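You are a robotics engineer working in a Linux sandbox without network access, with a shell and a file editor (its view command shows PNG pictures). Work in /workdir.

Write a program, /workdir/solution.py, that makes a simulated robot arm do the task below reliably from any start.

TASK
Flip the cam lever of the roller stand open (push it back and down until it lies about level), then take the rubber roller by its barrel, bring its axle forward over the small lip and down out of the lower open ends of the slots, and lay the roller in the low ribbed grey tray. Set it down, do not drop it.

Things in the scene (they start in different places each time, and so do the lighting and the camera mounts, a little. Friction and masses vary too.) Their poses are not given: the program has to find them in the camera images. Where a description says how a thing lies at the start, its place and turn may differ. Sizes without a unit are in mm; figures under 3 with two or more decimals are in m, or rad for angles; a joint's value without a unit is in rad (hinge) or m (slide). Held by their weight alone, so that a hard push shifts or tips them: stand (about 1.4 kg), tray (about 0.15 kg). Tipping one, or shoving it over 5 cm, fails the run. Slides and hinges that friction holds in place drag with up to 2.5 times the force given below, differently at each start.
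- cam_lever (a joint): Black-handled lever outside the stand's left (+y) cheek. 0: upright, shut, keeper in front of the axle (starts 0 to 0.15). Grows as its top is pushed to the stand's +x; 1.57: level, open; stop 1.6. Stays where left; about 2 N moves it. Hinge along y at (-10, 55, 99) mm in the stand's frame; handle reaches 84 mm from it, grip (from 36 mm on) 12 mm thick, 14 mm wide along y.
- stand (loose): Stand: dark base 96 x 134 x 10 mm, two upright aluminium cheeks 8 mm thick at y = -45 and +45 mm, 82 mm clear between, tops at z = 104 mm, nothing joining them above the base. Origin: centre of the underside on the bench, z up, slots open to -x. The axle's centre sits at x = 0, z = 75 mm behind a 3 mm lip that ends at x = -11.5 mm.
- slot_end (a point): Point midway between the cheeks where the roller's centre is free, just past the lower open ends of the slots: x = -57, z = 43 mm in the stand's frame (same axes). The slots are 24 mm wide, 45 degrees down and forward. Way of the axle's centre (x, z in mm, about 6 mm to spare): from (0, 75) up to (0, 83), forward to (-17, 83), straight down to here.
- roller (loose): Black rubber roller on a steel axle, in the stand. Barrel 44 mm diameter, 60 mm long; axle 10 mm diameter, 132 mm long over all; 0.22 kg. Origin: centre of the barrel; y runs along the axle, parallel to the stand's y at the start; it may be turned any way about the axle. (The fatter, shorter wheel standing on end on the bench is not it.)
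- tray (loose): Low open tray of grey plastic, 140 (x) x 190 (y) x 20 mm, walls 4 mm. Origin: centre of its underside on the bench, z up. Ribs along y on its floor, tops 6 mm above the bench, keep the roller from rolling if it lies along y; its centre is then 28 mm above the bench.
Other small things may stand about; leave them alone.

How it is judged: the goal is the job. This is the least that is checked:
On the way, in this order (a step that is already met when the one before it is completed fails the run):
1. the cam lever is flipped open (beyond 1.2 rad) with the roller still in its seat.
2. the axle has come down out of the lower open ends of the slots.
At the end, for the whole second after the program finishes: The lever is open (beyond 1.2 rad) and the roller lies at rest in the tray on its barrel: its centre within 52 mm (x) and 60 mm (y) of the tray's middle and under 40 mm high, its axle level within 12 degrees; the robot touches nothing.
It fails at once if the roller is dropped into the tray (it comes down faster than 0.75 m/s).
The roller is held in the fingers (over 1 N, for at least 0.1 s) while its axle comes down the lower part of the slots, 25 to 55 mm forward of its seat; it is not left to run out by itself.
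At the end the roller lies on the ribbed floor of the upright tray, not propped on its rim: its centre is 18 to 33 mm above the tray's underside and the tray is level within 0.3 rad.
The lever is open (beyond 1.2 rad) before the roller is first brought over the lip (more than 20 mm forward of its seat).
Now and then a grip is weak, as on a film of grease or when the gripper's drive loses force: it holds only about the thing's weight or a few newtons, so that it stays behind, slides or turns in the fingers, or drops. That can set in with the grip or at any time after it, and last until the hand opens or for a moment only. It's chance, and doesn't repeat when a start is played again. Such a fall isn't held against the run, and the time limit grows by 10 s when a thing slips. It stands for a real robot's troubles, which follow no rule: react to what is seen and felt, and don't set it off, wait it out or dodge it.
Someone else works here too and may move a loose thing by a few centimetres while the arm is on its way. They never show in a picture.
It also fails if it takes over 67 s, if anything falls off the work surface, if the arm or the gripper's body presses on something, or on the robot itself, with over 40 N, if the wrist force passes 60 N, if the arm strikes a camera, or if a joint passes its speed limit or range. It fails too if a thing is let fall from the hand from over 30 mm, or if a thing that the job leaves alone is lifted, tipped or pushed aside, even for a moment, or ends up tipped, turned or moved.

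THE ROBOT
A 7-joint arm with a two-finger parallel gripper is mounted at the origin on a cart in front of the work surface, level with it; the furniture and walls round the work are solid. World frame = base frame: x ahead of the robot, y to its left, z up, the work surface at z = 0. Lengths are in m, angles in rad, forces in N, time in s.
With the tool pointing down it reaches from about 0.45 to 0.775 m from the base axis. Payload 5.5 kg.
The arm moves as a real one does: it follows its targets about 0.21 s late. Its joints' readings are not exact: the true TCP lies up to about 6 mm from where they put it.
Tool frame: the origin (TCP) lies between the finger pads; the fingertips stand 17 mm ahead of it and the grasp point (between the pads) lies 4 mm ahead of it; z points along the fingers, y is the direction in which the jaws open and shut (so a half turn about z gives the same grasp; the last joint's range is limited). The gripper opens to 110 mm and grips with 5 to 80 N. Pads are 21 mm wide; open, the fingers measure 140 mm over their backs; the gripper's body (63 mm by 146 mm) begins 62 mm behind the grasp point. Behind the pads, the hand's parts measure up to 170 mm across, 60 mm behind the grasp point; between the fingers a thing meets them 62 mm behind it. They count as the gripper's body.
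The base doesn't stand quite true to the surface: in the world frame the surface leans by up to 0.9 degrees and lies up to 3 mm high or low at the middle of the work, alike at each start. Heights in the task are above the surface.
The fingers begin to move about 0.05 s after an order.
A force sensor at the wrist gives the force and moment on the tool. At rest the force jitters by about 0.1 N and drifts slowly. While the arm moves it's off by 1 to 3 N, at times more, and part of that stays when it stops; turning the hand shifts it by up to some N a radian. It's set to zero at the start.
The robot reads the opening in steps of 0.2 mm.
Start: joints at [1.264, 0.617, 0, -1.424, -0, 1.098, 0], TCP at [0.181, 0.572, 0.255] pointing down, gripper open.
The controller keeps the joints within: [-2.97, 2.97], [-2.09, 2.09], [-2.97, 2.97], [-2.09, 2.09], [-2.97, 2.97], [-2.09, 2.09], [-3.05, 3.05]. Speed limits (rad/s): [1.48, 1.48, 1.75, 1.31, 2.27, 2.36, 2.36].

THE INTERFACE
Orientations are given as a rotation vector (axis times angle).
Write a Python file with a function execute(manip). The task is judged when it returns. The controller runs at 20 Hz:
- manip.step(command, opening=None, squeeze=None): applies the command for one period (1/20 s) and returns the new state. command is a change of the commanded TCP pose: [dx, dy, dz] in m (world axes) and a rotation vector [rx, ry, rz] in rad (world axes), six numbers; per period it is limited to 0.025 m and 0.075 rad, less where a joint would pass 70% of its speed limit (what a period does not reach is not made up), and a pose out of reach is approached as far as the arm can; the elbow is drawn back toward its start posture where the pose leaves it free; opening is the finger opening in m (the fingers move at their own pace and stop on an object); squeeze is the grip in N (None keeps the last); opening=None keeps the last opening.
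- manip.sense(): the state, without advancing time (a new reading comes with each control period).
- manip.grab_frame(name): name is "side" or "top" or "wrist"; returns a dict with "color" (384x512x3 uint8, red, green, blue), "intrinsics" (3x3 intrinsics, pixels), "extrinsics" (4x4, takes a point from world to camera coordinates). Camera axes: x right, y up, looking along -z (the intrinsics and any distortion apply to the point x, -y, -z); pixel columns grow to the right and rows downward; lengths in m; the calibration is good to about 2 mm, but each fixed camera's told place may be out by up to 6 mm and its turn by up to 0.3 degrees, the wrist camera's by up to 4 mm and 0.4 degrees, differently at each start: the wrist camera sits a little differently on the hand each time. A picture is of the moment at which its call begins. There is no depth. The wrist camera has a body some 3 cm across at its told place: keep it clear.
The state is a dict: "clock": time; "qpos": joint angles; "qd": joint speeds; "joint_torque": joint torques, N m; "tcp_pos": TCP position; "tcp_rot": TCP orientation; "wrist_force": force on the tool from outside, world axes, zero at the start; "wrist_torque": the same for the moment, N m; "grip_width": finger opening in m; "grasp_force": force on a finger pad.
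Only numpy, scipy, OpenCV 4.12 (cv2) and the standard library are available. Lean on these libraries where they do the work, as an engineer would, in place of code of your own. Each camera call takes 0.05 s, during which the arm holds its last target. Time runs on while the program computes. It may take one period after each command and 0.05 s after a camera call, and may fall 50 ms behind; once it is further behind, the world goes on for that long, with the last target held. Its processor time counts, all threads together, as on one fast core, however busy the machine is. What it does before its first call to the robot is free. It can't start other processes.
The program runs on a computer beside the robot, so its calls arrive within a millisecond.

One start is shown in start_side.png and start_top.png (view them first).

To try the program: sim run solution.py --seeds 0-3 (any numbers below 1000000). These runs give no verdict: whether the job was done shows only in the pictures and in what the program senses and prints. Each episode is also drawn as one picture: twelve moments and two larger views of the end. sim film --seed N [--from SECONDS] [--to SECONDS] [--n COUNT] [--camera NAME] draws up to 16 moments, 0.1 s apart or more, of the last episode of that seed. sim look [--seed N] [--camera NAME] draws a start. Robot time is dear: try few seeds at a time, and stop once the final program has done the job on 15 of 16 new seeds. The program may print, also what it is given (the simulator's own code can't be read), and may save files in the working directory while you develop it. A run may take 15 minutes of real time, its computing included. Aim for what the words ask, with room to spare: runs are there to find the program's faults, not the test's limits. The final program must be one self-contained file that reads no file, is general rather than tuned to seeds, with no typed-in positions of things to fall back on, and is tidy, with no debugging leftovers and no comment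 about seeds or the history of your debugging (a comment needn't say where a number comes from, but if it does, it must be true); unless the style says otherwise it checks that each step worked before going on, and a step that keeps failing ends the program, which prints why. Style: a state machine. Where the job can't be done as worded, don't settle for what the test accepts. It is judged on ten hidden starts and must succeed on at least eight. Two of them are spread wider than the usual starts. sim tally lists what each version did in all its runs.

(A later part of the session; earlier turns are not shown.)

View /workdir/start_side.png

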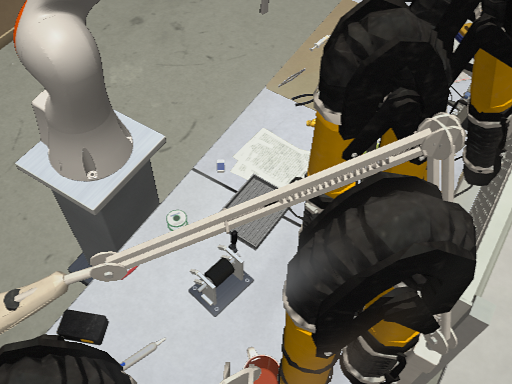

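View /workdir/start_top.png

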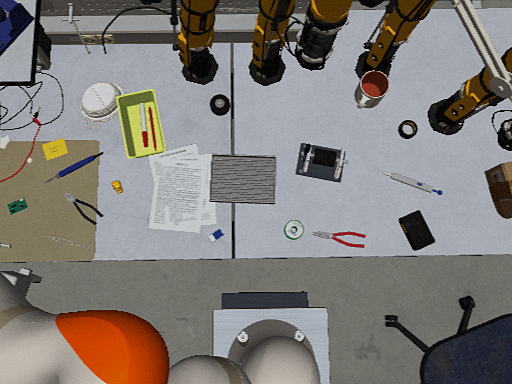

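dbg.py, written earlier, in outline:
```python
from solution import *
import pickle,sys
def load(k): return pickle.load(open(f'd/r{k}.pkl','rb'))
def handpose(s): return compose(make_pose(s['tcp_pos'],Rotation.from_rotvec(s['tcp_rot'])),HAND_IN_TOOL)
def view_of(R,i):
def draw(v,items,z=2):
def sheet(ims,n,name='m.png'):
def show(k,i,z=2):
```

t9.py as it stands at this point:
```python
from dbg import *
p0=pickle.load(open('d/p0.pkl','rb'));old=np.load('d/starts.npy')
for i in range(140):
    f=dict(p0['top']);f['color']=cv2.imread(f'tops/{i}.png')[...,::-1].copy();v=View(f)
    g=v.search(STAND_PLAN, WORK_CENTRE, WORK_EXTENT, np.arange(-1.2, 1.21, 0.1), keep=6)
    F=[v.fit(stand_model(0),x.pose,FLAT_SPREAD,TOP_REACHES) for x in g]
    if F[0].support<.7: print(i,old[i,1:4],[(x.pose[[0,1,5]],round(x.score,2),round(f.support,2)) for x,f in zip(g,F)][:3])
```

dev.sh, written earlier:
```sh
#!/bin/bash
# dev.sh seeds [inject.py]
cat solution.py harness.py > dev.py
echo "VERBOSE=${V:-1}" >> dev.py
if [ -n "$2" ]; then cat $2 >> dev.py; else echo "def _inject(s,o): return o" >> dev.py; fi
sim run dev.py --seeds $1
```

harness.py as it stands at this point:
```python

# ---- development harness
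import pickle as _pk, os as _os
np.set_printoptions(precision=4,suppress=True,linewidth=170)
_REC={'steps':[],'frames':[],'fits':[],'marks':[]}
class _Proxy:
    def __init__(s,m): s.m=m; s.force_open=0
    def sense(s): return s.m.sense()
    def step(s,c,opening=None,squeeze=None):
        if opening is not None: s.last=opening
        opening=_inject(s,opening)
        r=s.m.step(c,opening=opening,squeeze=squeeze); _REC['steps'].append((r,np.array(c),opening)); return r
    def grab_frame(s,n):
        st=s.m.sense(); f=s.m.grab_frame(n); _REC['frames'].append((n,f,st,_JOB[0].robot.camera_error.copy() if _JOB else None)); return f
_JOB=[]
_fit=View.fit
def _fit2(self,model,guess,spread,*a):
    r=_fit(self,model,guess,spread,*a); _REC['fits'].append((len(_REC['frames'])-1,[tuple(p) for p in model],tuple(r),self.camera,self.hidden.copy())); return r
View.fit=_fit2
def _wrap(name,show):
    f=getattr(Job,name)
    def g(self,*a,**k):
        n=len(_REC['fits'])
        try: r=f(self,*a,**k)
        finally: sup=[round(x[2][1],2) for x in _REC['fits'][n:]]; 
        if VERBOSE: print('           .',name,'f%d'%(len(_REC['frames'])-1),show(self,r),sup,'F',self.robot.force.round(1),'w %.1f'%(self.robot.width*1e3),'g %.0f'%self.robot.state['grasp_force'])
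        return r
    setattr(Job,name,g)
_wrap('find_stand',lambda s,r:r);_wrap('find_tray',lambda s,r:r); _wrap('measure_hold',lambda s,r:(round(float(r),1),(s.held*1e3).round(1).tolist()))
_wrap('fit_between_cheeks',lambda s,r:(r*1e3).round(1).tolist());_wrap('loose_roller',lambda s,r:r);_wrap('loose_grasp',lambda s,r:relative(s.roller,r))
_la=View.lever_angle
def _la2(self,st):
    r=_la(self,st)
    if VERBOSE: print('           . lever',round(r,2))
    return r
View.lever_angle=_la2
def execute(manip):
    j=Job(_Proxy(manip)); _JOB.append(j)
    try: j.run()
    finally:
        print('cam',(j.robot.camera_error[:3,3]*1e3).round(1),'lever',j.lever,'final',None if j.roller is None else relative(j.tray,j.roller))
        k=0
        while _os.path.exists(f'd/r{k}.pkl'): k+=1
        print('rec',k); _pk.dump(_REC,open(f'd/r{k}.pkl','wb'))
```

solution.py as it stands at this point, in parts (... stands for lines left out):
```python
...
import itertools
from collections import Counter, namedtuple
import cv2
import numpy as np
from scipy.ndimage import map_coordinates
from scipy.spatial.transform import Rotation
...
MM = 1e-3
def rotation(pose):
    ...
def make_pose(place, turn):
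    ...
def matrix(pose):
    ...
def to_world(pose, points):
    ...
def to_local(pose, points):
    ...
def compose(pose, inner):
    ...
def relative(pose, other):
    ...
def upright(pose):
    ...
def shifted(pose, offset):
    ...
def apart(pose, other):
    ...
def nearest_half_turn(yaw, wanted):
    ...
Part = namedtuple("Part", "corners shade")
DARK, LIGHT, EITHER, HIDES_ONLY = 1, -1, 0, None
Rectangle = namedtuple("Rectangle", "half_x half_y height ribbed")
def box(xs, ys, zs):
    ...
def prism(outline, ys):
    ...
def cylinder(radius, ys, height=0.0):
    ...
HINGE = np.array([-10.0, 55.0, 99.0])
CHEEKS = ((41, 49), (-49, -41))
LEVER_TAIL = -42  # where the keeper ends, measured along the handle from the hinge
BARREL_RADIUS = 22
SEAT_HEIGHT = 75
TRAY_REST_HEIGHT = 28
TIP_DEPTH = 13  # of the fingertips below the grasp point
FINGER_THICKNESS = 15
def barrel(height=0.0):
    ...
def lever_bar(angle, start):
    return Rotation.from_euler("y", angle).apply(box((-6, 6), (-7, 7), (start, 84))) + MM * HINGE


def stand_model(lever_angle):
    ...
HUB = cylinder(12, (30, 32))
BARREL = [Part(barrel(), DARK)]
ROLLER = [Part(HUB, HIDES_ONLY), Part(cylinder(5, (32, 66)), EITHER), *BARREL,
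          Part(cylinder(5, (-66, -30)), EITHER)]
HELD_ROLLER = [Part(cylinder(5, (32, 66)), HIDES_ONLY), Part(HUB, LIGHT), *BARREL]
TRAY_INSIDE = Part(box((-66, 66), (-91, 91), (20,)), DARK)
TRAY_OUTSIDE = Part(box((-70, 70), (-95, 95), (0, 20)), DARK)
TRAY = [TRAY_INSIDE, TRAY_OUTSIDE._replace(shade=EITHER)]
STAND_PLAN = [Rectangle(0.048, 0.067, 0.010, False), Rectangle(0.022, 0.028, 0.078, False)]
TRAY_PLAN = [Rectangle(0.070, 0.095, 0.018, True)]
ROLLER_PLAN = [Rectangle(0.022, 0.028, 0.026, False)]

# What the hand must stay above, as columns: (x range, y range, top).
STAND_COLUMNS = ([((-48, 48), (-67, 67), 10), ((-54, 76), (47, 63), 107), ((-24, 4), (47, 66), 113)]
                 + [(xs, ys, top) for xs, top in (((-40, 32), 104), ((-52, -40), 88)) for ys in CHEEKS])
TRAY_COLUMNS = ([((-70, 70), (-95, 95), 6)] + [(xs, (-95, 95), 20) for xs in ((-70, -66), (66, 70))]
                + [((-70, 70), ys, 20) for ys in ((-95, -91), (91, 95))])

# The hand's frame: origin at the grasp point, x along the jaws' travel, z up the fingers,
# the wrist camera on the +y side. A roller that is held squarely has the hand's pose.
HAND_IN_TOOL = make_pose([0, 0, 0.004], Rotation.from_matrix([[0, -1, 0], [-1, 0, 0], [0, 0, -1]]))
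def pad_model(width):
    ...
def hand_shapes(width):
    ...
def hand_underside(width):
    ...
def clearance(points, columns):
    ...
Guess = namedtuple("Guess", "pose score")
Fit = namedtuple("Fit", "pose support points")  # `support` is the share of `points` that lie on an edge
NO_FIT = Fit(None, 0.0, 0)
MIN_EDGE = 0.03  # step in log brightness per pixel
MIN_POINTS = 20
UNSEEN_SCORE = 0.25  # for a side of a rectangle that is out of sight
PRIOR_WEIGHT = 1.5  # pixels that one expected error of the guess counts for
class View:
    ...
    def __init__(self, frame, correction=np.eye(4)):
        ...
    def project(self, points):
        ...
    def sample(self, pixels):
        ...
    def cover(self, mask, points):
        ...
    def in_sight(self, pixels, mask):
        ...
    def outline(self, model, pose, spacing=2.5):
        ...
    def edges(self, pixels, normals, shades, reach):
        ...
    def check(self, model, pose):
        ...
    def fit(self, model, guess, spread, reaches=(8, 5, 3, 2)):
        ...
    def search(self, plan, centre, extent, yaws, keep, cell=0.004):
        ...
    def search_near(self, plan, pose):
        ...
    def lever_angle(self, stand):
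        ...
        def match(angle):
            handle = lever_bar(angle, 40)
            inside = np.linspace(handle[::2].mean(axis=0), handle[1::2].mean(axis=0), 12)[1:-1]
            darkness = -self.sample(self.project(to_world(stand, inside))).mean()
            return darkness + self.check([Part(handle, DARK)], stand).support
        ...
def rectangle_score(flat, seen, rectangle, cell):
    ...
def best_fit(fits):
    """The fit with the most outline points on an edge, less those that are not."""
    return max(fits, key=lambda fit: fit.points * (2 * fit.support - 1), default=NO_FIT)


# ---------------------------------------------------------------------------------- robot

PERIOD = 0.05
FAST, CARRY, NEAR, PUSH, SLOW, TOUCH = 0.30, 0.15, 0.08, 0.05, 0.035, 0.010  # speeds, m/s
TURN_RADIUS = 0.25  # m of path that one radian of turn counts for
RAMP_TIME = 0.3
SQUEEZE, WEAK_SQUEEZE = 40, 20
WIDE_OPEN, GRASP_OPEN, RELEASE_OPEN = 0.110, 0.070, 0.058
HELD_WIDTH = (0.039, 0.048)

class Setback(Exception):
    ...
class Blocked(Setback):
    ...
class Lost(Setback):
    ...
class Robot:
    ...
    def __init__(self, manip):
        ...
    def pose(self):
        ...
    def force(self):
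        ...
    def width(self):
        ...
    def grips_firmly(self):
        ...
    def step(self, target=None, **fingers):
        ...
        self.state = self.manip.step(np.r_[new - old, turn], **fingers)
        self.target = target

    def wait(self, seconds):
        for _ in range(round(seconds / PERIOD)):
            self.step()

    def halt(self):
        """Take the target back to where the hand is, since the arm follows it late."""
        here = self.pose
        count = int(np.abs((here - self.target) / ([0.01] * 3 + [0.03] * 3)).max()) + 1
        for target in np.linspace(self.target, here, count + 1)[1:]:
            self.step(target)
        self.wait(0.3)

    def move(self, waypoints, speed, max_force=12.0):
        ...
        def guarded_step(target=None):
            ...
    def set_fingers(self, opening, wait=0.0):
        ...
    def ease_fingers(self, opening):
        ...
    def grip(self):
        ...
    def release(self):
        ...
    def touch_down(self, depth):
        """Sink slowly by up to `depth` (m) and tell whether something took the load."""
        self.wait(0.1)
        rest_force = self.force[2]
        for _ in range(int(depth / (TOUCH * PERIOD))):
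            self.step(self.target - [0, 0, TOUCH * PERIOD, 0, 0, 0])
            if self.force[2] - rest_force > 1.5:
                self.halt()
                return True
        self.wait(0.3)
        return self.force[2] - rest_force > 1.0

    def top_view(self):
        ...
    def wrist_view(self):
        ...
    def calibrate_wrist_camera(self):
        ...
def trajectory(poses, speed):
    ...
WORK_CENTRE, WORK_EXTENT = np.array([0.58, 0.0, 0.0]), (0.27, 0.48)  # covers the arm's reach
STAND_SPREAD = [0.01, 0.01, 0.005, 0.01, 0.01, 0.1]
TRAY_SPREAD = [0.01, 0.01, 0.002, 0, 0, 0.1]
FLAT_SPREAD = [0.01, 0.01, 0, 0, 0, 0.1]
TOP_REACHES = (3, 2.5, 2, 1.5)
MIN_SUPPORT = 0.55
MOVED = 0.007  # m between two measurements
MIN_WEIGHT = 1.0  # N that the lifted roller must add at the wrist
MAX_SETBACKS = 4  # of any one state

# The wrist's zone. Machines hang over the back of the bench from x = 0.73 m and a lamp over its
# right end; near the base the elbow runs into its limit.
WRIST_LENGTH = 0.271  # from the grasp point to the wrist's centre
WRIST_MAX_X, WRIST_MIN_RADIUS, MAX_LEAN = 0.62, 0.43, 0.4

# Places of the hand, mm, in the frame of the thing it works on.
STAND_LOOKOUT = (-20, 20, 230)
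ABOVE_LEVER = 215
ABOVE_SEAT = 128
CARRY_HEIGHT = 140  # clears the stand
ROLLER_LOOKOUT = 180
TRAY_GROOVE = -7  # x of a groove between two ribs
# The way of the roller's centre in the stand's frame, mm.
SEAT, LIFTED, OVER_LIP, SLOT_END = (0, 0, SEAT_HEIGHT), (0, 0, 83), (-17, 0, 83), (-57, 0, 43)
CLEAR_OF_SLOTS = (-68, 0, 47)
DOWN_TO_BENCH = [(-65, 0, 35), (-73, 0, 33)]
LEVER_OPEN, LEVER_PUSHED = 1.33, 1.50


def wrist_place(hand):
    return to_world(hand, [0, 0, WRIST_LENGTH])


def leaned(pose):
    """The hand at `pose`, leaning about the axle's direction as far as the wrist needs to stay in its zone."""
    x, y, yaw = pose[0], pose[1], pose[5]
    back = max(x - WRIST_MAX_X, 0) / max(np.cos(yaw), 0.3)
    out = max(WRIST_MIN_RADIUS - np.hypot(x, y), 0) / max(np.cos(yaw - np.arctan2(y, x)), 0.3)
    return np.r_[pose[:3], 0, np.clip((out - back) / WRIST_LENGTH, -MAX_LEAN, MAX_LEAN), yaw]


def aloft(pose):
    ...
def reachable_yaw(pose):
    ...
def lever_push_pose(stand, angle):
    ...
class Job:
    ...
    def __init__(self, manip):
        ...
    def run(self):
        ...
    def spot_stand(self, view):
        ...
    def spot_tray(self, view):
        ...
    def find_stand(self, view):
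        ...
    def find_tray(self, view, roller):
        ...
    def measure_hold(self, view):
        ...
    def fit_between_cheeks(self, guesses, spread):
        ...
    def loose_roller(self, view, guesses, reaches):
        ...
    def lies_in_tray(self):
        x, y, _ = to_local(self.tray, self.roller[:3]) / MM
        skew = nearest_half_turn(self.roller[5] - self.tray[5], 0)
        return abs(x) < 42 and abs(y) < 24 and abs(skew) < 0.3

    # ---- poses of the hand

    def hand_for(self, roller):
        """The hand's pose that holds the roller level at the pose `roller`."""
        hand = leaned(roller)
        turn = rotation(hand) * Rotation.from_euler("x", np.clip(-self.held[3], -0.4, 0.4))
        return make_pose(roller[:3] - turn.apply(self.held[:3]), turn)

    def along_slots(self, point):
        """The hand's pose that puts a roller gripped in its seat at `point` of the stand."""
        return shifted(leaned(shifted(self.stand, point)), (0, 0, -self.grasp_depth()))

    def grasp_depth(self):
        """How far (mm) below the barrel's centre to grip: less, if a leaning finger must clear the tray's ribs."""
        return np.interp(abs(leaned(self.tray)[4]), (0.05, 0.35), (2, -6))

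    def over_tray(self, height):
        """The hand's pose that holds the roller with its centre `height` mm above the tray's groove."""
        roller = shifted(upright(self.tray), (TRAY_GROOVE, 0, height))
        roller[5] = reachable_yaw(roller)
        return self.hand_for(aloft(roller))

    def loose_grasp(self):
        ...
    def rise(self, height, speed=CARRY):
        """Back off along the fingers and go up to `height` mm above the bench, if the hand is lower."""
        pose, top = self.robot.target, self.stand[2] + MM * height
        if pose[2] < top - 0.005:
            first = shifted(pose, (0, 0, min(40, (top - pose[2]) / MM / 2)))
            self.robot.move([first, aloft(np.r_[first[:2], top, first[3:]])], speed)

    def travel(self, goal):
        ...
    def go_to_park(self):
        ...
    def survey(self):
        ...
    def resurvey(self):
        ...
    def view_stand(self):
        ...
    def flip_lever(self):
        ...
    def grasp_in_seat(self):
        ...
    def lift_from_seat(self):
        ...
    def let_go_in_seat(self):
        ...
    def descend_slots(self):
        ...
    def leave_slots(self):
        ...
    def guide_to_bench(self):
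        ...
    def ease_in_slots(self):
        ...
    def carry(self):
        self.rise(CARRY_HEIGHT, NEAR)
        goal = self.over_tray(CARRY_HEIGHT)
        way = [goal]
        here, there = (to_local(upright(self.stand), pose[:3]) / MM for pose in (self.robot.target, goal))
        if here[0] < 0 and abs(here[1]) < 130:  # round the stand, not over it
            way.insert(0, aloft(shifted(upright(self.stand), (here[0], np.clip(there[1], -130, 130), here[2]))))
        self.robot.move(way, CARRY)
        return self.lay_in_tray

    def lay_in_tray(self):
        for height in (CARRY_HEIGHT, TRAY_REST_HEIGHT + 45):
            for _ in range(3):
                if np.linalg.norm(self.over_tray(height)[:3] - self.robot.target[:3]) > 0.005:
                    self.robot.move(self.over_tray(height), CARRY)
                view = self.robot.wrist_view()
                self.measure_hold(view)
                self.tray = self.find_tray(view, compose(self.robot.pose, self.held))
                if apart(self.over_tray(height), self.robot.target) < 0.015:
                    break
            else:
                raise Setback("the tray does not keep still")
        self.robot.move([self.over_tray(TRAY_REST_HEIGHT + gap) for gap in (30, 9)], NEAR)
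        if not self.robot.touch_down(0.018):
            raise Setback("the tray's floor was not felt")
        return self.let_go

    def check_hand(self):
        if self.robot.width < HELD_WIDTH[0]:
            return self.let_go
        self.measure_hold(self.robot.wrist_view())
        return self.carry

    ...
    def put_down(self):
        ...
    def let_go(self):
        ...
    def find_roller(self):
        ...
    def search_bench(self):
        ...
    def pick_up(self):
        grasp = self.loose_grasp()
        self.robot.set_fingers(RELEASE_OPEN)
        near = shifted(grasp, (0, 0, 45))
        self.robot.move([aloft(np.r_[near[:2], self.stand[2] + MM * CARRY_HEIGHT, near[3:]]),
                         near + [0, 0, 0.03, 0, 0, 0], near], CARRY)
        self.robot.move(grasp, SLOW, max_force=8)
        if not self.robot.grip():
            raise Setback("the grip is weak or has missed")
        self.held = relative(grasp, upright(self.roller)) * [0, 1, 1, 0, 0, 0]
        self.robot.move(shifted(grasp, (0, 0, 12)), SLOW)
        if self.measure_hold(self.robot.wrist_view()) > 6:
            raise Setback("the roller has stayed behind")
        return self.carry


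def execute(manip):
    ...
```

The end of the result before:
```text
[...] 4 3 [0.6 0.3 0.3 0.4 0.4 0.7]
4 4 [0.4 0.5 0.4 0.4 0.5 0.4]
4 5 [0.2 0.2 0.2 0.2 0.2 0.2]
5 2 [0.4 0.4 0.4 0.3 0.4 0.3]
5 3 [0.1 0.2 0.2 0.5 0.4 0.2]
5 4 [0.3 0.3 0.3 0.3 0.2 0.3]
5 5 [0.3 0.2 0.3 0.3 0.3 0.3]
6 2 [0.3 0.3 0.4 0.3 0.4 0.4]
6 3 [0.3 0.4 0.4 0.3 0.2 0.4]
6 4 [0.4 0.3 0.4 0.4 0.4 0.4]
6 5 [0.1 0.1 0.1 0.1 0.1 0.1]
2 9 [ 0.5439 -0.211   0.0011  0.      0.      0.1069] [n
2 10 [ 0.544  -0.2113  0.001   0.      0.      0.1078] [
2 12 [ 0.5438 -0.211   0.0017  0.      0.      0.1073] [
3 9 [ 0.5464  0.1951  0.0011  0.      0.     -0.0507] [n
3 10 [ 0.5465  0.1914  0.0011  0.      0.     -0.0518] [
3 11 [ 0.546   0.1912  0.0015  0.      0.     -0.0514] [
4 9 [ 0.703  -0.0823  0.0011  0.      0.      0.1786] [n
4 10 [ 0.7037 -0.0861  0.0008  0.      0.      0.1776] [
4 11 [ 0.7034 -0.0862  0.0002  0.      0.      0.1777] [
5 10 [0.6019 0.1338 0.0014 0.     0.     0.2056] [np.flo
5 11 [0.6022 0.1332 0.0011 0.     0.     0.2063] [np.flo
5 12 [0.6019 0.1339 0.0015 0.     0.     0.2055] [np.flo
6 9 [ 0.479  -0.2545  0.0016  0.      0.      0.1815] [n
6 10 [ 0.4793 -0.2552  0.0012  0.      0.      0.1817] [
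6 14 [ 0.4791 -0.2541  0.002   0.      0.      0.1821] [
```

```bash
cd /workdir; cat > t9.py <<'E'
from dbg import *
import time
class J(Job):
    def __init__(s): s.lever=0
p0=pickle.load(open('d/p0.pkl','rb'));old=np.load('d/starts.npy');ims=[];t=time.process_time()
for i in range(140):
    f=dict(p0['top']);f['color']=cv2.imread(f'tops/{i}.png')[...,::-1].copy();v=View(f);v.raw=f['color'];j=J();j.spot_stand(v);j.spot_tray(v)
    e=np.r_[(j.stand[:2]-j.tray[:2])-(old[i,1:3]-old[i,6:8]),j.stand[5]-old[i,3],j.tray[5]-old[i,8]]
    if abs(e[:2]).max()>.025 or abs(e[2:]).max()>.12: print(i,e); ims.append(draw(v,[(stand_model(0),j.stand),([TRAY_OUTSIDE],j.tray)],2)[140:500,220:840])
print((time.process_time()-t)/140);sheet(ims[:9],3)
E
python3 t9.py
```

View /workdir/m.png

```text
40 [-0.0373  0.0118 -0.1685 -0.1568]
57 [ 0.029  -0.0017 -0.0413 -0.0481]
73 [0.022  0.0157 0.1223 0.0744]
75 [-0.0456 -0.0146  0.0846  0.077 ]
100 [-0.0334  0.0037  0.1013  0.0818]
124 [-0.0424  0.0044 -0.0736 -0.0633]
1.1141854555571429
```

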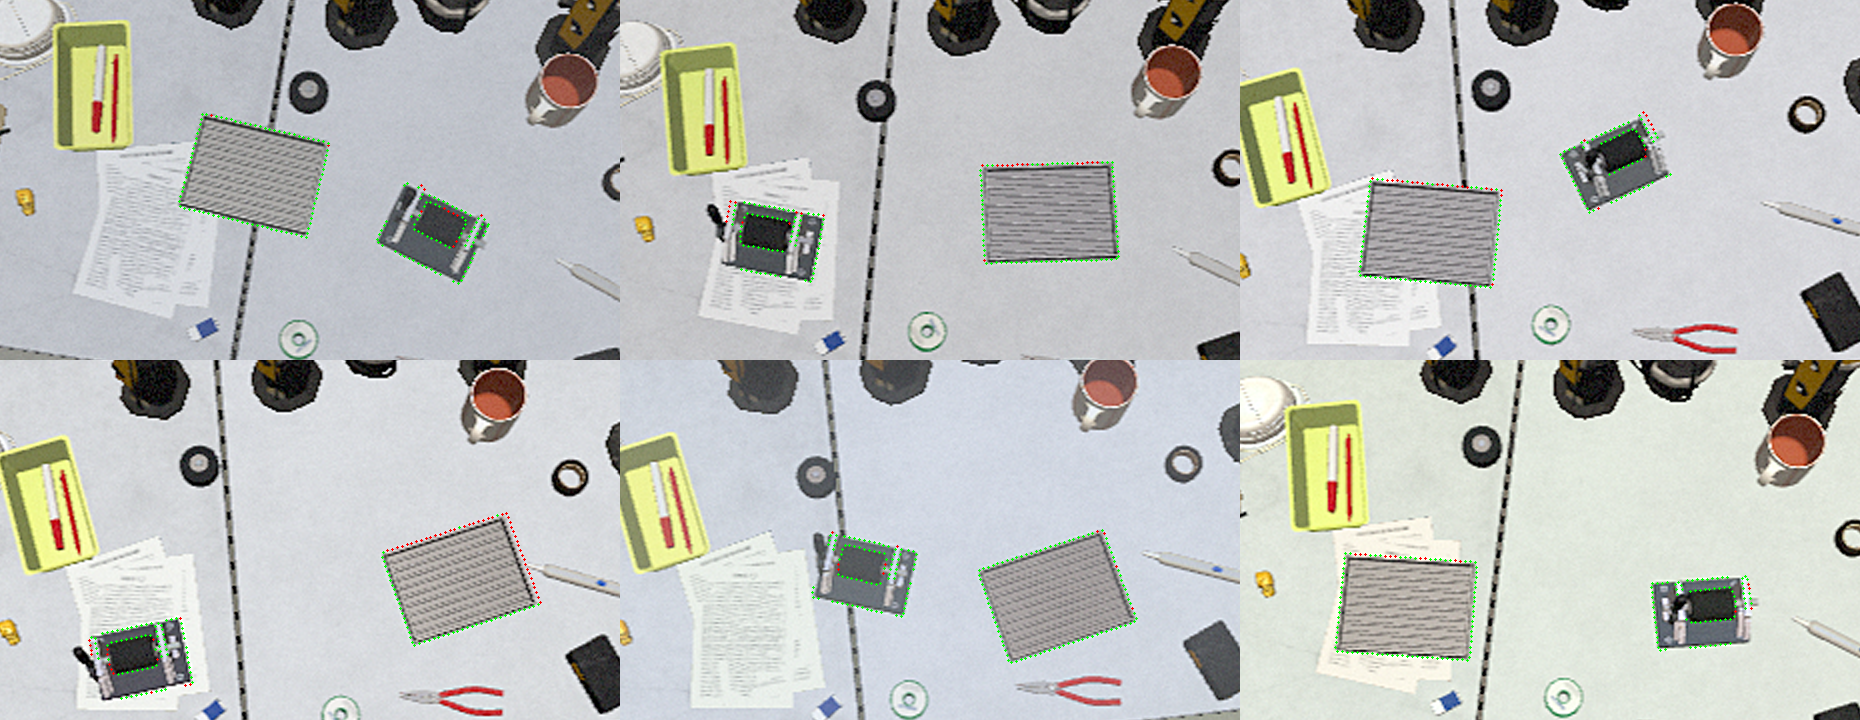

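```bash
cd /workdir; for s in 47 36 134 2; do ./dev.sh $s | grep -v "fit_between\|lever 0\|measure_hold" | cut -c1-150; done
```

```text
seed 47: ran (38.14 s, 1.14 s of it while the program computed)
  peaks (forces smoothed over 0.04 s; joint_speed as a share of its limit): {'wrist_N': 15.41, 'joint_speed': 0.36}
  printed:
      0.0 s  survey
      0.0 s  view_stand
               . find_stand f2 [ 0.5176  0.1556 -0.0007 -0.0077 -0.021  -0.2798] [np.float64(0.85)] F [ 0.   0.  -0.2] w 110.1 g 0
      3.4 s  flip_lever
               . find_stand f3 [ 0.5184  0.1537 -0.0043 -0.0012 -0.0005 -0.2804] [np.float64(0.87)] F [ 0.2  0.3 -0.1] w 110.1 g 0
      8.1 s  view_stand
               . find_stand f4 [ 0.5175  0.1552 -0.0008 -0.0091 -0.0212 -0.2821] [np.float64(0.82)] F [ 0.1  0.1 -0.2] w 110.1 g 0
               . lever 1.6
     10.1 s  grasp_in_seat
               . find_stand f5 [ 0.518   0.1557 -0.0008 -0.0068 -0.0291 -0.2755] [np.float64(0.91)] F [ 0.3  0.2 -0.2] w 70.0 g 0
               . lever 1.4
     13.8 s  lift_from_seat
             did not work: the roller has stayed behind or the grip has gone weak
     14.7 s  let_go_in_seat
     16.9 s  grasp_in_seat
               . find_stand f8 [ 0.518   0.1556 -0.001  -0.0074 -0.033  -0.2756] [np.float64(0.92)] F [ 0.2  0.3 -0.3] w 70.0 g 0
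               . lever 1.4
     19.5 s  lift_from_seat
     20.4 s  descend_slots
     23.1 s  leave_slots
     23.9 s  carry
     29.3 s  lay_in_tray
               . find_tray f12 [ 0.7029 -0.0822  0.001   0.      0.      0.1772] [np.float64(0.99), np.float64(0.28), np.float64(0.99), np.float64(0.9
               . find_tray f13 [ 0.7034 -0.0861  0.0003  0.      0.      0.1769] [np.float64(1.0), np.float64(1.0), np.float64(1.0), np.float64(1.0), 
     33.4 s  let_go
     34.0 s  find_roller
               . loose_roller f14 [ 0.6984 -0.0881  0.0259 -0.0013  0.      0.1944] [np.float64(0.94), np.float64(0.91), np.float64(0.94), np.float64(
               . loose_roller f15 [ 0.6984 -0.0881  0.0259 -0.0017  0.      0.1925] [np.float64(0.95), np.float64(0.89), np.float64(0.95), np.float64(
               . find_tray f15 [ 0.7036 -0.086  -0.0052  0.      0.      0.1787] [np.float64(0.99), np.float64(0.99), np.float64(0.99), np.float64(0.9
    Done: the lever is open and the roller lies in the tray.
    cam [-1.   1.  -1.8] lever 1.4000000000000001 final [-0.0055 -0.0011  0.0311 -0.0017  0.      0.0137]
    rec 7
seed 47 drawn, picture: /workdir/pics/film_11_47.png
1 run
seed 36: ran (31.82 s, 1.02 s of it while the program computed)
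  peaks (forces smoothed over 0.04 s; joint_speed as a share of its limit): {'wrist_N': 22.33, 'joint_speed': 0.38}
  printed:
      0.0 s  survey
      0.0 s  view_stand
               . find_stand f2 [ 0.4647  0.1231 -0.0007 -0.0009 -0.014  -0.074 ] [np.float64(0.78)] F [-0.2  0.2 -0. ] w 110.1 g 0
      3.4 s  flip_lever
               . find_stand f3 [ 0.4655  0.121  -0.0046  0.0023 -0.0019 -0.0732] [np.float64(0.85)] F [-0.1 -0.   0. ] w 110.1 g 0
      8.1 s  view_stand
               . find_stand f4 [ 0.4649  0.1228 -0.0007 -0.0023 -0.0125 -0.0804] [np.float64(0.81)] F [-0.   0.1 -0.5] w 110.1 g 0
               . lever 1.56
     10.1 s  grasp_in_seat
               . find_stand f5 [ 0.4661  0.1224 -0.0012  0.0015 -0.0212 -0.0835] [np.float64(0.83)] F [ 0.2  0.1 -0.1] w 70.0 g 0
               . lever 1.44
     13.8 s  lift_from_seat
     14.7 s  descend_slots
     17.4 s  leave_slots
     18.3 s  carry
     23.6 s  lay_in_tray
               . find_tray f9 [ 0.479  -0.2545  0.0016  0.      0.      0.1812] [np.float64(1.0), np.float64(0.98), np.float64(1.0), np.float64(0.99),
               . find_tray f10 [ 0.4793 -0.2551  0.0013  0.      0.      0.1822] [np.float64(1.0), np.float64(0.99), np.float64(1.0), np.float64(0.99)
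     27.6 s  let_go
     28.2 s  find_roller
               . loose_roller f11 [ 0.4725 -0.2562  0.0265 -0.0021  0.      0.1803] [np.float64(0.96), np.float64(0.74), np.float64(0.96), np.float64(
               . find_tray f11 [ 0.4791 -0.2541  0.0019  0.      0.      0.1824] [np.float64(1.0), np.float64(0.71), np.float64(1.0), np.float64(0.71)
    Done: the lever is open and the roller lies in the tray.
    cam [ 1.  -0.  -0.7] lever 1.44 final [-0.0069 -0.0008  0.0246 -0.0021  0.     -0.0021]
    rec 8
seed 36 drawn, picture: /workdir/pics/film_12_36.png
1 run
seed 134: stopped at 26.37 s: the arm or the gripper's body pressed on something with over 40 N (gripper body/arm wrist3 on cam_lever_c3) (26.37 s, 0.
  peaks (forces smoothed over 0.04 s; joint_speed as a share of its limit): {'wrist_N': 38.37, 'joint_speed': 0.39}; upsets: ['tray was moved 31 mm at
  printed:
      0.0 s  survey
      0.0 s  view_stand
               . find_stand f2 [ 0.5042 -0.0284 -0.0004 -0.0021 -0.018   0.1886] [np.float64(0.86)] F [ 0.4  0.5 -0.1] w 110.1 g 0
      3.9 s  flip_lever
               . find_stand f3 [ 0.5049 -0.0301 -0.003  -0.0019  0.0008  0.1904] [np.float64(0.85)] F [0.4 0.1 0.1] w 110.1 g 0
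      8.6 s  view_stand
               . find_stand f4 [ 0.504  -0.0284 -0.0007 -0.0004 -0.0181  0.1916] [np.float64(0.88)] F [0.1 0.4 0. ] w 110.1 g 0
               . lever 1.56
     10.6 s  grasp_in_seat
               . find_stand f5 [ 0.5043 -0.0288 -0.0001 -0.0045 -0.0221  0.1891] [np.float64(0.91)] F [0.4 0.4 0.1] w 70.0 g 0
               . lever 1.56
     14.3 s  lift_from_seat
     15.2 s  descend_slots
     17.9 s  leave_slots
     18.8 s  carry
     23.4 s  lay_in_tray
               . find_tray f9 [0.626  0.0683 0.0014 0.     0.     0.0756] [np.float64(0.51), np.float64(0.56), np.float64(1.0), np.float64(0.98), np.f
               . find_tray f10 [0.6256 0.0718 0.0012 0.     0.     0.0762] [np.float64(0.99), np.float64(0.99), np.float64(0.99), np.float64(0.99), np
               . find_tray f11 [0.626  0.068  0.0007 0.     0.     0.0753] [np.float64(0.99), np.float64(0.96), np.float64(0.99), np.float64(0.96), np
    cam [-3.4  1.9 -0.8] lever 1.56 final None
    rec 9
seed 134 drawn, picture: /workdir/pics/film_13_134.png
1 run
seed 2: ran (32.27 s, 1.07 s of it while the program computed)
  peaks (forces smoothed over 0.04 s; joint_speed as a share of its limit): {'wrist_N': 25.66, 'joint_speed': 0.35}; upsets: ['tray was moved 19 mm at
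  printed:
      0.0 s  survey
      0.0 s  view_stand
               . find_stand f2 [ 0.6283  0.1309 -0.0004 -0.006  -0.0208 -0.2902] [np.float64(0.86)] F [ 0.  -0.3  0.1] w 110.1 g 0
      3.7 s  flip_lever
               . find_stand f3 [ 0.6287  0.1286 -0.004  -0.002  -0.0103 -0.2889] [np.float64(0.9)] F [-0.1  0.  -0.1] w 110.1 g 0
      8.4 s  view_stand
               . find_stand f4 [ 0.6283  0.1308 -0.0009 -0.0044 -0.0208 -0.2916] [np.float64(0.87)] F [ 0.2 -0.3 -0.1] w 110.1 g 0
               . lever 1.36
     10.4 s  grasp_in_seat
               . find_stand f5 [ 0.6289  0.1308 -0.001  -0.0049 -0.0262 -0.2896] [np.float64(0.84)] F [ 0.2 -0.   0.3] w 70.0 g 0
               . lever 1.4
     14.1 s  lift_from_seat
     15.0 s  descend_slots
     17.7 s  leave_slots
     18.5 s  carry
     23.1 s  lay_in_tray
               . find_tray f9 [ 0.6627 -0.1035  0.0008  0.      0.     -0.2268] [np.float64(0.68), np.float64(0.64), np.float64(0.97), np.float64(0.97
               . find_tray f10 [ 0.6629 -0.1032  0.0008  0.      0.     -0.2269] [np.float64(1.0), np.float64(0.98), np.float64(1.0), np.float64(0.98)
               . find_tray f11 [ 0.6628 -0.1033  0.0005  0.      0.     -0.2261] [np.float64(1.0), np.float64(1.0), np.float64(1.0), np.float64(1.0), 
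     28.0 s  let_go
     28.6 s  find_roller
               . loose_roller f12 [ 0.6562 -0.1021  0.0264  0.002   0.     -0.2323] [np.float64(0.96), np.float64(0.77), np.float64(0.96), np.float64(
               . find_tray f12 [ 0.6628 -0.1035  0.0013  0.      0.     -0.2273] [np.float64(1.0), np.float64(0.79), np.float64(1.0), np.float64(0.79)
    Done: the lever is open and the roller lies in the tray.
    cam [ 0.1 -3.2  0.8] lever 1.4000000000000001 final [-0.0067 -0.0001  0.0251  0.002   0.     -0.005 ]
    rec 10
seed 2 drawn, picture: /workdir/pics/film_14_2.png
1 run
```

```bash
cd /workdir; python3 -c "
from dbg import *
for k in (7,8,10):
    S=load(k)['steps'];F=[np.linalg.norm(s['wrist_force']) for s,_,_ in S];i=int(np.argmax(F));print(k);steps(k,S[i][0]['clock']-.41,S[i][0]['clock']+.3)
    print([(round(s['clock'],1),round(f)) for (s,_,_),f in zip(S,F) if f>7])
ims=[]
for k,i in ((7,4),(7,5),(10,4),(10,5)):
    R=load(k);v=view_of(R,i);p=max([f[2] for f in R['fits'] if f[0]==i],key=lambda r:r[1])[0]
    im=draw(v,[],4)
    for a,c in ((1.2,(0,0,255)),(1.4,(0,255,255)),(1.6,(0,255,0))):
        cv2.polylines(im,[cv2.convexHull(((v.project(to_world(p,lever_bar(a,36)))+.5)*4).astype(np.int32))],True,c)
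    ims.append(im[330:830,700:1700])
sheet(ims,2)"
```

View /workdir/m.png

```text
7
32.76 [696.1 -89.2  33.4] [ 0.   0.  -0.5] [-0.2  0.7 -2.3] [-0.12  0.52  0.  ] 43.4 40.0
32.81 [696.  -89.3  32.8] [ 0.   0.  -0.5] [ 0.3  0.7 -2.1] [-0.11  0.52 -0.01] 43.4 40.0
32.86 [696.  -89.3  32.4] [ 0.   0.  -0.5] [ 0.3  0.3 -2.1] [-0.13  0.51  0.  ] 43.4 40.0
32.91 [696.  -89.3  31.9] [ 0.   0.  -0.5] [ 0.3  0.3 -2.1] [-0.13  0.51  0.  ] 43.4 40.0
32.96 [696.  -89.3  31.4] [ 0.   0.  -0.5] [ 0.3  0.4 -2.2] [-0.14  0.52  0.  ] 43.4 40.0
33.01 [696.  -89.3  30.8] [ 0.   0.  -0.5] [-0.2  0.3 -1.8] [-0.13  0.51 -0.  ] 43.4 40.0
33.06 [696.1 -89.2  30.5] [ 0.   0.  -0.5] [-1.8  1.6  5.6] [0.06 0.5  0.07] 43.4 40.0
33.11 [696.3 -89.2  30.2] [-0.   0.1  2. ] [-4.   1.7 15.1] [0.13 0.41 0.1 ] 43.4 40.0
33.16 [696.5 -89.2  30.2] [0. 0. 0.] [-4.1  1.2 15.9] [0.08 0.38 0.1 ] 43.4 40.0
33.21 [696.5 -89.3  30.3] [0. 0. 0.] [-1.9  0.8  9.8] [-0.06  0.25  0.05] 43.4 40.0
33.26 [696.5 -89.3  30.4] [0. 0. 0.] [-0.3  0.4  5.5] [-0.17  0.16  0.  ] 43.4 40.0
33.31 [696.5 -89.3  30.5] [0. 0. 0.] [ 0.9 -0.2  3.3] [-0.26  0.07 -0.04] 43.4 40.0
33.36 [696.3 -89.3  30.5] [0. 0. 0.] [ 1.  -0.1  2.1] [-0.26  0.1  -0.03] 43.4 40.0
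33.41 [696.3 -89.3  30.5] [0. 0. 0.] [ 0.9 -0.1  1.6] [-0.27  0.13 -0.03] 43.4 40.0
[(33.1, 16), (33.2, 16), (33.2, 10)]
8
26.93 [ 472.2 -255.5   27.4] [ 0.   0.  -0.5] [-0.3  0.2 -1.2] [-0.02 -0.01  0.  ] 43.4 40.0
26.98 [ 472.1 -255.6   27. ] [ 0.   0.  -0.5] [ 0.1  0.1 -1.2] [-0.03  0.01 -0.01] 43.4 40.0
27.02 [ 472.2 -255.5   26.5] [ 0.   0.  -0.5] [ 0.1  0.3 -1.2] [-0.03 -0.01 -0.01] 43.4 40.0
27.07 [ 472.1 -255.6   25.9] [ 0.   0.  -0.5] [-0.   0.1 -1.3] [-0.03  0.   -0.01] 43.4 40.0
27.12 [ 472.1 -255.5   25.4] [ 0.   0.  -0.5] [-0.   0.2 -0.8] [-0.03 -0.01  0.01] 43.4 40.0
27.18 [ 472.1 -255.6   25. ] [ 0.   0.  -0.5] [-0.   0.1 -0.6] [-0.04  0.    0.01] 43.4 40.0
27.23 [ 472.1 -255.5   24.5] [ 0.   0.  -0.5] [0.5 1.1 3.8] [ 0.08 -0.07  0.  ] 43.4 40.0
27.27 [ 472.4 -255.5   24.2] [-0.   0.   1.9] [-2.2  2.9 20.3] [0.39 0.48 0.01] 43.4 40.0
27.32 [ 472.3 -255.6   24.1] [0. 0. 0.] [-4.   3.6 25. ] [0.53 0.84 0.01] 43.4 40.0
27.38 [ 472.3 -255.6   24.1] [0. 0. 0.] [-1.9  2.5 15.2] [ 0.31  0.4  -0.01] 43.4 40.0
27.43 [ 472.3 -255.6   24.2] [0. 0. 0.] [-0.6  1.6  8.5] [ 0.15  0.12 -0.01] 43.4 40.0
27.48 [ 472.3 -255.6   24.3] [0. 0. 0.] [0.4 0.8 4.9] [ 0.   -0.08  0.01] 43.4 40.0
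27.52 [ 472.3 -255.6   24.4] [0. 0. 0.] [0.9 0.3 2.7] [-0.06 -0.21  0.02] 43.4 40.0
27.57 [ 472.4 -255.6   24.4] [0. 0. 0.] [1.1 0.1 1.6] [-0.12 -0.23  0.03] 43.4 40.0
27.62 [ 472.3 -255.6   24.4] [0. 0. 0.] [ 1.1 -0.1  1.2] [-0.13 -0.24  0.02] 43.4 40.0
[(27.3, 21), (27.3, 26), (27.4, 16), (27.4, 9)]
10
27.36 [ 655.8 -102.1   31.5] [ 0.   0.  -0.5] [-0.3  0.2 -3. ] [0.03 0.27 0.01] 43.4 40.0
27.41 [ 655.8 -102.1   31. ] [ 0.   0.  -0.5] [-0.6 -0.1 -2.6] [0.03 0.28 0.  ] 43.4 40.0
27.46 [ 655.8 -102.1   30.4] [ 0.   0.  -0.5] [-0.3 -0.3 -3. ] [0.04 0.27 0.01] 43.4 40.0
27.51 [ 655.8 -102.1   30. ] [ 0.   0.  -0.5] [-0.2 -0.2 -2.6] [0.03 0.27 0.  ] 43.4 40.0
27.56 [ 655.8 -102.1   29.4] [ 0.   0.  -0.5] [-0.2 -0.5 -2.8] [ 0.04  0.27 -0.  ] 43.4 40.0
27.61 [ 655.8 -102.1   28.9] [ 0.   0.  -0.5] [-0.5 -0.6 -2.7] [0.04 0.27 0.  ] 43.4 40.0
27.66 [ 655.9 -102.1   28.6] [ 0.   0.  -0.5] [-2.8  1.9  8.4] [0.3  0.55 0.03] 43.4 40.0
27.71 [ 655.9 -102.    28.3] [-0.   0.1  1.9] [-9.3  2.6 24.7] [0.34 1.54 0.01] 43.4 40.0
27.76 [ 656.  -102.    28.3] [0. 0. 0.] [-8.6  2.2 25.1] [ 0.24  1.4  -0.  ] 43.4 40.0
27.81 [ 656.  -102.1   28.4] [0. 0. 0.] [-6.2  1.3 16.8] [0.18 1.08 0.01] 43.4 40.0
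27.86 [ 656.1 -102.    28.5] [0. 0. 0.] [-4.3  1.2 11.3] [0.11 0.81 0.01] 43.4 40.0
27.91 [ 656.  -102.1   28.5] [0. 0. 0.] [-2.8  0.8  7.9] [ 0.05  0.58 -0.  ] 43.4 40.0
27.96 [ 656.  -102.1   28.6] [0. 0. 0.] [-1.7  0.6  5.4] [0.   0.44 0.  ] 43.4 40.0
28.01 [ 655.9 -102.1   28.5] [0. 0. 0.] [-1.1  0.4  4.2] [-0.02  0.35  0.  ] 43.4 40.0
28.06 [ 656.  -102.1   28.6] [0. 0. 0.] [-0.9  0.2  3.4] [-0.03  0.3  -0.  ] 43.4 40.0
[(27.7, 9), (27.7, 27), (27.8, 27), (27.8, 18), (27.9, 12), (27.9, 8)]
```

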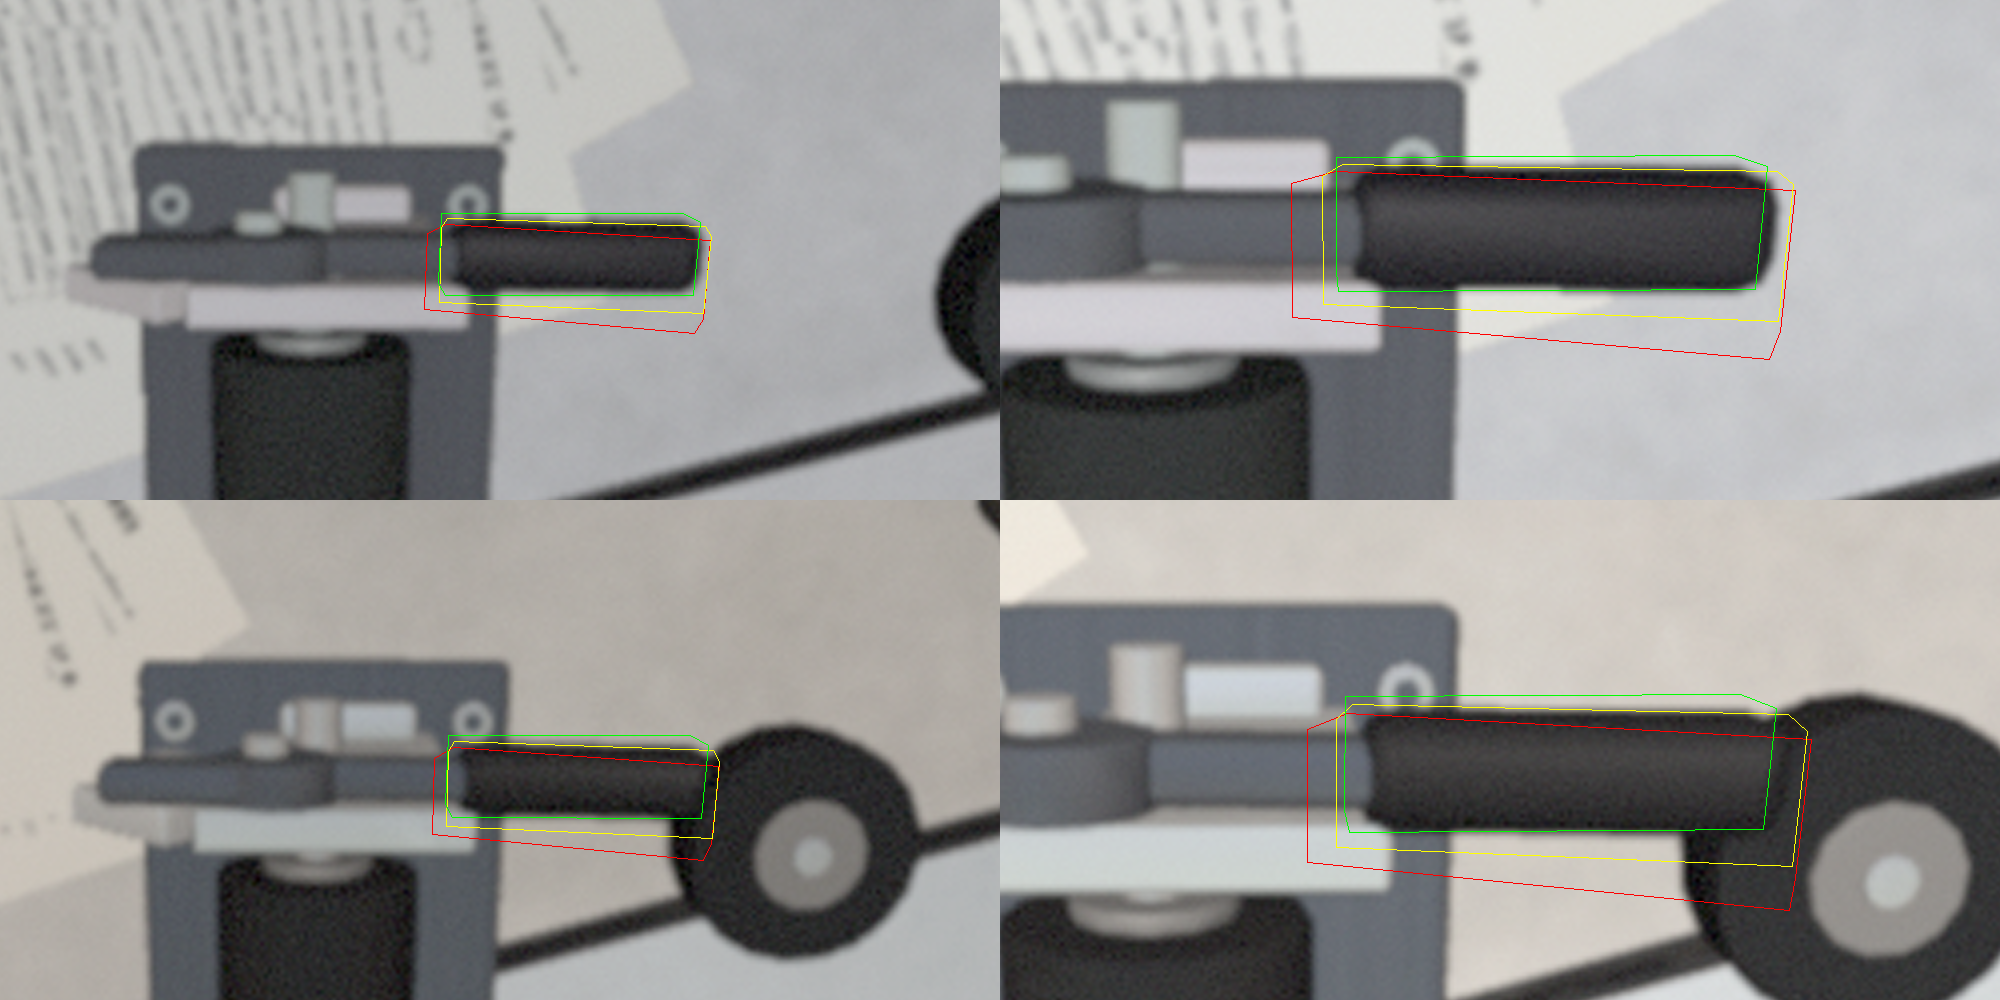

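```bash
cd /workdir; python3 - <<'E'
s=open('solution.py').read()
def rep(a,b):
    global s
    assert s.count(a)==1,(s.count(a),a)
    s=s.replace(a,b)
def between(a,b,new):
    global s
    i=s.index(a);j=s.index(b,i);s=s[:i]+new+s[j:]
rep('''    return Rotation.from_euler("y", angle).apply(box((-6, 6), (-7, 7), (start, 84))) + MM * HINGE''',
'''    """The lever, from `start` mm along its handle to the tip."""
    return Rotation.from_euler("xy", [np.pi / 2, angle]).apply(cylinder(7, (start, 84))) + MM * HINGE''')
rep("lever_bar(angle, 40)","lever_bar(angle, 36)")
rep("0.035, 0.010","0.035, 0.006")
rep('''    def halt(self):
        """Take the target back to where the hand is, since the arm follows it late."""
        here = self.pose
''','''    def halt(self, lift=0.0):
        """Take the target back to where the hand is, since the arm follows it late."""
        here = self.pose + [0, 0, lift, 0, 0, 0]
''')
rep('''            if self.force[2] - rest_force > 1.5:
                self.halt()''','''            if self.force[2] - rest_force > 1.3:
                self.halt(lift=0.0003)''')
rep("WRIST_MAX_X, WRIST_MIN_RADIUS, MAX_LEAN = 0.62, 0.43, 0.4\n","WRIST_MAX_X, WRIST_MIN_RADIUS, MAX_LEAN = 0.62, 0.43, 0.4\nLEANS = np.arange(-0.36, 0.37, 0.06)\n")
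between("def wrist_place","def leaned",'''def wrist_room(hand):
    """How far (m) the wrist could still move out of its zone; the machines leave more room on the left."""
    x, y, _ = to_world(hand, [0, 0, WRIST_LENGTH])
    return min(np.interp(y, (-0.02, 0.08), (WRIST_MAX_X, 0.69)) - x, np.hypot(x, y) - WRIST_MIN_RADIUS) + 0.015


''')
between("    def hand_for","    def along_slots",'''    def hand_for(self, roller):
        """The hand's pose that holds the roller level at the pose `roller`, whose pitch is the hand's lean."""
        turn = rotation(roller) * Rotation.from_euler("x", np.clip(-self.held[3], -0.4, 0.4))
        return make_pose(roller[:3] - turn.apply(self.held[:3]), turn)

''')
between("    def over_tray","    def rise(",'''    def above_tray(self):
        """The hand's pose that carries the roller above the tray's middle."""
        return self.hand_for(aloft(np.r_[self.tray[:2], self.tray[2] + MM * CARRY_HEIGHT, 0, 0, reachable_yaw(self.tray)]))

    def roomiest(self, options, where):
        """Of (hand pose, cost) pairs, the pose that keeps the opened hand and the wrist clear at least cost."""
        underside, stand, tray = hand_underside(RELEASE_OPEN), upright(self.stand), upright(self.tray)
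        best, best_room, best_value = None, 0.0, -np.inf
        for hand, cost in sorted(options, key=lambda option: option[1]):
            if ENOUGH_ROOM - cost <= best_value:
                break
            points = to_world(hand, underside)
            near_tips = min(points[:, 2].min() - stand[2], clearance(to_local(tray, points), TRAY_COLUMNS),
                            clearance(to_local(stand, points), STAND_BASE_COLUMNS))
            # Gaps at the fingertips are known better than those at the body, and matter less.
            room = min(2 * near_tips, clearance(to_local(stand, points), STAND_COLUMNS), wrist_room(hand)) / MM
            if min(room, ENOUGH_ROOM) - cost > best_value and room > LEAST_ROOM:
                best, best_value = hand, min(room, ENOUGH_ROOM) - cost
        if best is None:
            raise Setback(f"there is no room for the hand {where}")
        return best

    def laying_pose(self):
        """The hand's pose with the roller at rest in a groove of the tray, as near its middle as there is room."""
        options = []
        for groove, shift, lean in itertools.product(TRAY_GROOVES, (0, -8, 8, -15, 15), LEANS):
            roller = shifted(upright(self.tray), (groove, shift, TRAY_REST_HEIGHT))
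            roller[4:] = lean, reachable_yaw(roller)
            options.append((self.hand_for(roller), 0.08 * (abs(groove) + abs(shift)) + 5 * abs(lean)))
        return self.roomiest(options, "in the tray")

    def loose_grasp(self):
        """A grasp of the loose roller, as square to it as there is room."""
        options = [(shifted(upright(self.roller) + [0, 0, 0, 0, lean, 0], (0, shift, lift)),
                    0.1 * abs(shift) + 0.3 * lift + 5 * abs(lean))
                   for shift, lift, lean in itertools.product((0, -6, 6, -14, 14), (0, 4, 8), LEANS)]
        return self.roomiest(options, "beside the roller")

''')
rep("best, best_room, best_value = None, 0.0, -np.inf","best, best_value = None, -np.inf")
rep('''STAND_COLUMNS = ([((-48, 48), (-67, 67), 10), ((-54, 76)''','''STAND_BASE_COLUMNS = [((-48, 48), (-67, 67), 10)]
STAND_COLUMNS = ([((-54, 76)''')
rep("(47, 63), 107)","(47, 63), 112)")
rep("TRAY_GROOVE = -7  # x of a groove between two ribs","TRAY_GROOVES = (-7, 7, -21, 21)  # x of the grooves between the middle ribs\nLEAST_ROOM, ENOUGH_ROOM = 2, 12")
rep("first = shifted(pose, (0, 0, min(40, (top - pose[2]) / MM / 2)))\n            self.robot.move([first, aloft(np.r_[first[:2], top, first[3:]])], speed)",
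'''first = shifted(pose, (0, 0, min(15, (top - pose[2]) / MM)))
            second = first + [0, 0, min(0.04, (top - first[2]) / 2), 0, 0, 0]
            self.robot.move([first, second, aloft(np.r_[first[:2], top, first[3:]])], speed)''')
rep("goal = self.over_tray(CARRY_HEIGHT)","goal = self.above_tray()")
between("    def lay_in_tray","    def check_hand",'''    def lay_in_tray(self):
        for _ in range(4):
            view = self.robot.wrist_view()
            self.measure_hold(view)
            self.tray = self.find_tray(view, compose(self.robot.pose, self.held))
            rest = self.laying_pose()
            ready = rest + [0, 0, 0.045, 0, 0, 0]
            if np.linalg.norm(ready[:3] - self.robot.target[:3]) < 0.02:
                break
            self.robot.move(ready, CARRY)
        else:
            raise Setback("the tray does not keep still")
        self.robot.move([rest + [0, 0, gap, 0, 0, 0] for gap in (0.035, 0.006)], NEAR)
        if not self.robot.touch_down(0.013):
            raise Setback("the tray's floor was not felt")
        return self.let_go

''')
rep("near = shifted(grasp, (0, 0, 45))","near = shifted(grasp, (0, 0, 15))")
rep("near + [0, 0, 0.03, 0, 0, 0], near], CARRY)\n        self.robot.move(grasp, SLOW, max_force=8)","near + [0, 0, 0.06, 0, 0, 0], near + [0, 0, 0.03, 0, 0, 0]], CARRY)\n        self.robot.move([near, grasp], SLOW, max_force=8)")
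open('solution.py','w').write(s)
h=open('harness.py').read()
h=h.replace("sup=[round(x[2][1],2) for x in _REC['fits'][n:]]","sup=[round(float(x[2][1]),2) for x in _REC['fits'][n:]]; sup=sorted(sup)[::-1][:3]")
h=h.replace("_la=View","_wrap('laying_pose',lambda s,r:relative(s.tray,r))\n_la=View")
open('harness.py','w').write(h)
E
cat > t10.py <<'E'
from dbg import *
import time
class J(Job):
    def __init__(s): s.lever=0;s.held=np.zeros(6)
for k in (1,2,3,4,5,6,7,8,9,10):
    R=load(k);print(k,[round(view_of(R,i).lever_angle(max([f[2] for f in R['fits'] if f[0]==i],key=lambda r:r[1])[0]),2).item() for i in (2,4,5)])
old=np.load('d/starts.npy');rng=np.random.default_rng(0);T=[];bad=0;odd=0
for o in old:
  for n in range(3):
    j=J();j.stand=np.array([o[1],o[2],0,0,0,o[3]]);j.tray=np.array([o[6],o[7],0.001,0,0,o[8]])
    if n: a=rng.uniform(0,7);j.tray[:2]+=.03*np.array([np.cos(a),np.sin(a)])
    j.held[2]=j.grasp_depth()*1e-3;t=time.time()
    try:
        r=relative(j.tray,j.laying_pose())
        if abs(r[1])>.001 or abs(r[4])>.15 or abs(r[0])>.01: print(int(o[0]),n,j.tray[:2],r)
    except Setback as e: print('FAIL',int(o[0]),n,j.tray[:2],relative(j.stand,j.tray))
    T.append(time.time()-t)
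print(np.mean(T),np.max(T))
E
python3 t10.py
```

```text
1 [0.16, 1.52, 1.52]
2 [0.04, 1.6, 1.56]
3 [0.08, 1.6, 1.56]
4 [0.04, 1.6, 1.6]
5 [0.16, 1.6, 1.6]
6 [0.12, 1.6, 1.6]
7 [0.04, 1.56, 1.52]
8 [0.12, 1.52, 1.52]
9 [0.04, 1.52, 1.52]
10 [0.08, 1.48, 1.48]
2 1 [ 0.6685 -0.1105] [-0.0072 -0.015   0.0296  0.     -0.12   -0.    ]
2 2 [ 0.6734 -0.0906] [-0.0074  0.      0.03   -0.     -0.18   -0.    ]
47 0 [ 0.6992 -0.0861] [-0.0081 -0.      0.0324  0.     -0.24    0.    ]
47 1 [ 0.7242 -0.0695] [-0.0228 -0.      0.0337 -0.     -0.3     0.    ]
47 2 [ 0.7267 -0.0739] [-0.0228 -0.      0.0337 -0.     -0.3     0.    ]
68 1 [ 0.6935 -0.0878] [-0.0079 -0.      0.0318 -0.     -0.24    0.    ]
71 1 [ 0.65   -0.2033] [-0.007  -0.015   0.0277  0.     -0.06    0.    ]
113 2 [ 0.6677 -0.0335] [-0.0072  0.015   0.0294  0.     -0.12    0.    ]
134 1 [0.6213 0.0865] [-0.007  0.015  0.026  0.     0.     0.   ]
0.030850052265893844 0.16776323318481445
```

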